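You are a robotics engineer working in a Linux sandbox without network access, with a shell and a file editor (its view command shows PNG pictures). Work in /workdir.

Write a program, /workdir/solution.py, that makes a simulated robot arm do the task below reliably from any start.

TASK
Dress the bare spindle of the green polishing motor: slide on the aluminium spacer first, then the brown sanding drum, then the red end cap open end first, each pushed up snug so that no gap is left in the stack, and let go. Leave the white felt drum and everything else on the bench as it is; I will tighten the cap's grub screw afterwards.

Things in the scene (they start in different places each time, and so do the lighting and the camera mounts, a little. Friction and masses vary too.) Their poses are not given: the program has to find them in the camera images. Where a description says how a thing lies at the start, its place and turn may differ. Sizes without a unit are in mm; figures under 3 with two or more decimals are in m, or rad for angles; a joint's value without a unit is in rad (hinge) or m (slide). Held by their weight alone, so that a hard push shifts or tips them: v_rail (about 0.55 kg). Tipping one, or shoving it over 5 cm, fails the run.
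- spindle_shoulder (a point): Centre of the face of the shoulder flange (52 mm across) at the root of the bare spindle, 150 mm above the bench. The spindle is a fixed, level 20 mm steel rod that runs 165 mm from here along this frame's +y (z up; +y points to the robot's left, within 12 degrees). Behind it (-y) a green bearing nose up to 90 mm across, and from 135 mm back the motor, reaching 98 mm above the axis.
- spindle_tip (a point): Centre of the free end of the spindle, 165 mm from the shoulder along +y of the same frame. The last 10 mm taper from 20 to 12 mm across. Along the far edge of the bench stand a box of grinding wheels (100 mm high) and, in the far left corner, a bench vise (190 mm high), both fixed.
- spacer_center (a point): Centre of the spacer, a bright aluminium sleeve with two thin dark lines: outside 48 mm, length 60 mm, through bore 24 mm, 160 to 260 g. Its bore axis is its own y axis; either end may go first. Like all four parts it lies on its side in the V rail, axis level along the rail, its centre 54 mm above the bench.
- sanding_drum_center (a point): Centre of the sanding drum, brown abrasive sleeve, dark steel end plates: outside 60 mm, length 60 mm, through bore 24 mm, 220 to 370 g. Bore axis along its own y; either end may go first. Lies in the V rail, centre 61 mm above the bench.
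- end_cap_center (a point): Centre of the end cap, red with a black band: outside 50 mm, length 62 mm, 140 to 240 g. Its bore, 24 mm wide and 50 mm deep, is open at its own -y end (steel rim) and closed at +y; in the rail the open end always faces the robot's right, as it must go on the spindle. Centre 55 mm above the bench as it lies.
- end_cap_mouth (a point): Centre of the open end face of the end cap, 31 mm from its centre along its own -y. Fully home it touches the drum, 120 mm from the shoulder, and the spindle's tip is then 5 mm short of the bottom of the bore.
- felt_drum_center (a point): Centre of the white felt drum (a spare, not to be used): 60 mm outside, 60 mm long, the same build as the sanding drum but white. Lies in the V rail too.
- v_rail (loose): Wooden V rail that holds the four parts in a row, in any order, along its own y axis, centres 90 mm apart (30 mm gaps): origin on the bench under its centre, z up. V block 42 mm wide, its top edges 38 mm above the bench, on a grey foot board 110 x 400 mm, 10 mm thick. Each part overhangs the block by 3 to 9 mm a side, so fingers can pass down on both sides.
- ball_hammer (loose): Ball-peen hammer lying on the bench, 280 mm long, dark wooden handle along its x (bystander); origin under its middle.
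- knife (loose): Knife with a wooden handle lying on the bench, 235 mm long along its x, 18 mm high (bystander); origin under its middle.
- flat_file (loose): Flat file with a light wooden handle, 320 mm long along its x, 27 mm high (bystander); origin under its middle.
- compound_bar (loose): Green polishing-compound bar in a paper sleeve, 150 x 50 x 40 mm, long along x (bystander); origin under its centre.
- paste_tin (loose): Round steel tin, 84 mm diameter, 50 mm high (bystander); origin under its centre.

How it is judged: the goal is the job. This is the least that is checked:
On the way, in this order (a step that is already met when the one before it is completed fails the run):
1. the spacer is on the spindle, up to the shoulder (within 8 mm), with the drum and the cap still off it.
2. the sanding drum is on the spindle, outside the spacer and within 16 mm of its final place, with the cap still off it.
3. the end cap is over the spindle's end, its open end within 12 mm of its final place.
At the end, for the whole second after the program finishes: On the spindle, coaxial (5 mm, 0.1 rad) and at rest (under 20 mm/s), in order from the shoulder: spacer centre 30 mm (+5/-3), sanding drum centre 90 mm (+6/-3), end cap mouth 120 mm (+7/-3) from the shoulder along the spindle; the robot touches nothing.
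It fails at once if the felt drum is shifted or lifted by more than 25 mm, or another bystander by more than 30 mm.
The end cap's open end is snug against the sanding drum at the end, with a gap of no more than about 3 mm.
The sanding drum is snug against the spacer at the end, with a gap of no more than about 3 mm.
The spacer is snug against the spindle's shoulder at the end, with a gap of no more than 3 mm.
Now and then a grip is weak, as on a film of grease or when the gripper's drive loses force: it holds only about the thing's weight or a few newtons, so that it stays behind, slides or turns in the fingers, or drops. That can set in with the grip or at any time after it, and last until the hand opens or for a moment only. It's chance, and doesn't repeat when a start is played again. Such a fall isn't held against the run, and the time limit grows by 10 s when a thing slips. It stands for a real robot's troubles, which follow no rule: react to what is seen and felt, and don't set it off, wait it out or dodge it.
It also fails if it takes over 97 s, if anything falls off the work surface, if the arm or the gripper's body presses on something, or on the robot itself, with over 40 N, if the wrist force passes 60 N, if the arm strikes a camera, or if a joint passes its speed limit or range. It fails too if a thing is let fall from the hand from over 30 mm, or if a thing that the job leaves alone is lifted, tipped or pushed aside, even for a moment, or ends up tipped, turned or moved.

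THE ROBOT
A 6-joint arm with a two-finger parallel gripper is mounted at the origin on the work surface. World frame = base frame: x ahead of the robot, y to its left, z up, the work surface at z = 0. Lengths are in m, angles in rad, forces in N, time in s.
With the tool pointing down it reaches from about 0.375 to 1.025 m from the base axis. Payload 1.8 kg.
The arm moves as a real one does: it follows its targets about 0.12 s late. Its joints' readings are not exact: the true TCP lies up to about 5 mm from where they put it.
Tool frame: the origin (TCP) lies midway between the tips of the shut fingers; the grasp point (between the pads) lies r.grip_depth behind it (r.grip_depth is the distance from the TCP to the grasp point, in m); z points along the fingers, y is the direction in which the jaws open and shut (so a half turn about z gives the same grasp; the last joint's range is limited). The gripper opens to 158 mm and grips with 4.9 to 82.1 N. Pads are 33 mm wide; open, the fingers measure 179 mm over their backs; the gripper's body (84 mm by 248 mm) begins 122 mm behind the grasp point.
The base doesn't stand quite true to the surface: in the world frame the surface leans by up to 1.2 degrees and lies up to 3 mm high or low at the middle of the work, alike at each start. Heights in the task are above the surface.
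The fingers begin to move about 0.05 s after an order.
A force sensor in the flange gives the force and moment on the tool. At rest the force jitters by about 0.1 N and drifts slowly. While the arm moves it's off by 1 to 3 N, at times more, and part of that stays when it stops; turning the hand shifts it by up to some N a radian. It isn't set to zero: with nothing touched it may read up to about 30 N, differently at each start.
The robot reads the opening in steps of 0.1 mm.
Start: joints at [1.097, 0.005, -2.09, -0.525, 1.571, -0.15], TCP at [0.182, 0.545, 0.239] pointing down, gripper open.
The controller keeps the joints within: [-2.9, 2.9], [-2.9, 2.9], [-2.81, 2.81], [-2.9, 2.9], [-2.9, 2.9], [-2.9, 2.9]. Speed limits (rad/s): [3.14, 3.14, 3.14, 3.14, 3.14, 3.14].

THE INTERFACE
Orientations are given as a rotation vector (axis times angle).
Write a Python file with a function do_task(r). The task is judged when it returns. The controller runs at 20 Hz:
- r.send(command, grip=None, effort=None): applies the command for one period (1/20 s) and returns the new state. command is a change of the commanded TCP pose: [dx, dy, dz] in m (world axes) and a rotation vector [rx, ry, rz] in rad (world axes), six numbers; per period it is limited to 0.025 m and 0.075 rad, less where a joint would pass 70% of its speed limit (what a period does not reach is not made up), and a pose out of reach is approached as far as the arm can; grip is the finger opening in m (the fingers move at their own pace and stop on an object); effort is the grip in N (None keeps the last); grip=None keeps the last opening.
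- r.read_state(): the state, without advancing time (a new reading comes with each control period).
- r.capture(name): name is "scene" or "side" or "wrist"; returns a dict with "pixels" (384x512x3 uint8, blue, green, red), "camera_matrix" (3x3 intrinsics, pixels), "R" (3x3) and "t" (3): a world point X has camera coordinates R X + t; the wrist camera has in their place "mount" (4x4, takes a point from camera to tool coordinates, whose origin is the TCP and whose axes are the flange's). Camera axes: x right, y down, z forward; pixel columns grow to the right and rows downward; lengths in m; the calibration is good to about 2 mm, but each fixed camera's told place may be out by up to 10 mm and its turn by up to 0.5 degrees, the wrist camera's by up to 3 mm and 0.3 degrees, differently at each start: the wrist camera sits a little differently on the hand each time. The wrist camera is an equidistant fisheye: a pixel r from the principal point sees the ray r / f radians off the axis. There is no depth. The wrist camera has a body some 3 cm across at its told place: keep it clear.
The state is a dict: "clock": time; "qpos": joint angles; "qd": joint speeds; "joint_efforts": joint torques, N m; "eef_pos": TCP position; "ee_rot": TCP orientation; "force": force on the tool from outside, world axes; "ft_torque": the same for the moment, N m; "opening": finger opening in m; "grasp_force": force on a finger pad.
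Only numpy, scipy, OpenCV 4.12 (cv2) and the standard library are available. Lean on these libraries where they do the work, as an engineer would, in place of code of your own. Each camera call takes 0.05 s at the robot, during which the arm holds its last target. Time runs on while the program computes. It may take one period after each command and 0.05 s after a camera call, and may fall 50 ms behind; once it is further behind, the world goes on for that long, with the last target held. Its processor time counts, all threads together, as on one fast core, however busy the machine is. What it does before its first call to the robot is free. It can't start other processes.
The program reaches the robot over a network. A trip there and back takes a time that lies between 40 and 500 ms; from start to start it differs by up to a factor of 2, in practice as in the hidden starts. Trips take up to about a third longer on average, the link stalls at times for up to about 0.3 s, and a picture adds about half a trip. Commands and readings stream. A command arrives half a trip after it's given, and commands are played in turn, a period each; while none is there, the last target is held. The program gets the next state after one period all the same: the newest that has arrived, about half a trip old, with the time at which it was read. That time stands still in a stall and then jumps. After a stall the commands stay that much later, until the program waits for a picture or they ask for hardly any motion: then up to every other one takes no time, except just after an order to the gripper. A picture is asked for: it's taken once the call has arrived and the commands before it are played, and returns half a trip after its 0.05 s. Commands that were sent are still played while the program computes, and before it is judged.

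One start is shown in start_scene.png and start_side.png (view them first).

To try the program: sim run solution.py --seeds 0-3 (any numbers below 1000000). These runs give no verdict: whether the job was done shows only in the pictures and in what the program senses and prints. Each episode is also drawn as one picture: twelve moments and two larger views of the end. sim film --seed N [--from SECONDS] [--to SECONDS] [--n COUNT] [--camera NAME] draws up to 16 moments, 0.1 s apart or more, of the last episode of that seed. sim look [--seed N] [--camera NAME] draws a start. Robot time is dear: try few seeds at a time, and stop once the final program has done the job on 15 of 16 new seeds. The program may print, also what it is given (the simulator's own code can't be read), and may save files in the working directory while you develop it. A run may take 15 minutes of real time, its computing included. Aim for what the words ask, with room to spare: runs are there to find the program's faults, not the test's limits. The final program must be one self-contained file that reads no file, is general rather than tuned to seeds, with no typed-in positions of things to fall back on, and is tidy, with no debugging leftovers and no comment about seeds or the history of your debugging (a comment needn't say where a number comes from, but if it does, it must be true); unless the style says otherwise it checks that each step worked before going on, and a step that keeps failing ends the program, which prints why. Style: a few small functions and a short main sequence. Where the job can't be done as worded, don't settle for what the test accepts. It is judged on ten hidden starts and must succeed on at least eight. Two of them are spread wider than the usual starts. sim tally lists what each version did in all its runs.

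View /workdir/start_scene.png

View /workdir/start_side.png

```bash
cd /workdir; ls -la; sim --help; sim run --help; sim look --help; sim film --help; nproc; python3 -V
```

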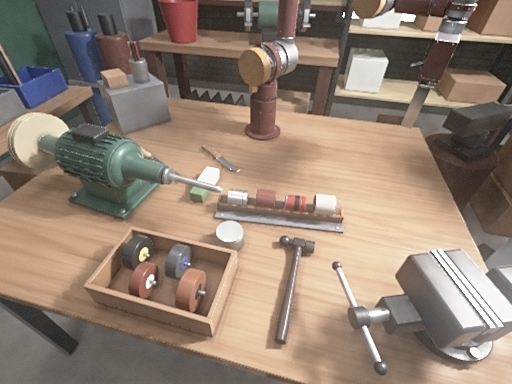

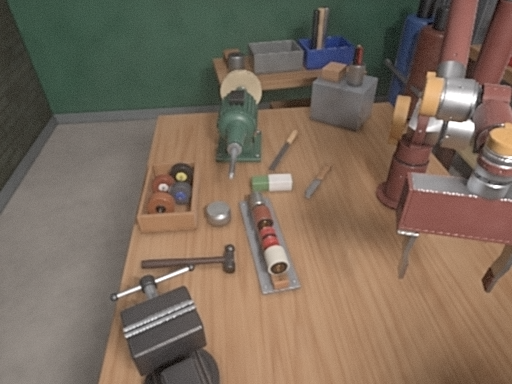

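```text
total 596
drwxr-xr-x  3 agent agent   4096 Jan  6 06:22 .
drwxr-xr-x 23 root  root    4096 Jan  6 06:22 ..
drwxr-xr-x  2 agent agent   4096 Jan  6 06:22 pics
-rw-r--r--  1 agent agent 301173 Jan  1  1970 start_scene.png
-rw-r--r--  1 agent agent 293987 Jan  1  1970 start_side.png
usage: sim [-h] {run,look,film,tally} ...

positional arguments:
  {run,look,film,tally}

options:
  -h, --help            show this help message and exit
usage: sim run [-h] [--seeds SEEDS] [--film] program

positional arguments:
  program

options:
  -h, --help     show this help message and exit
  --seeds SEEDS
  --film
usage: sim look [-h] [--seed SEED] [--camera CAMERA]

options:
  -h, --help       show this help message and exit
  --seed SEED
  --camera CAMERA
usage: sim film [-h] [--seed SEED] [--from START] [--to STOP] [--n N]
                [--camera CAMERA]

options:
  -h, --help       show this help message and exit
  --seed SEED
  --from START
  --to STOP
  --n N
  --camera CAMERA
4
Python 3.13.15
```

```bash
cd /workdir; for s in 1 2 3 4 5 6; do sim look --seed $s; done; sim look --seed 1 --camera wrist; ls pics; sim tally
```

```text
picture: /workdir/pics/look_1.png
picture: /workdir/pics/look_2.png
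picture: /workdir/pics/look_3.png
picture: /workdir/pics/look_4.png
picture: /workdir/pics/look_5.png
picture: /workdir/pics/look_6.png
picture: /workdir/pics/look_7.png
look_1.png
look_2.png
look_3.png
look_4.png
look_5.png
look_6.png
look_7.png
no runs yet
```

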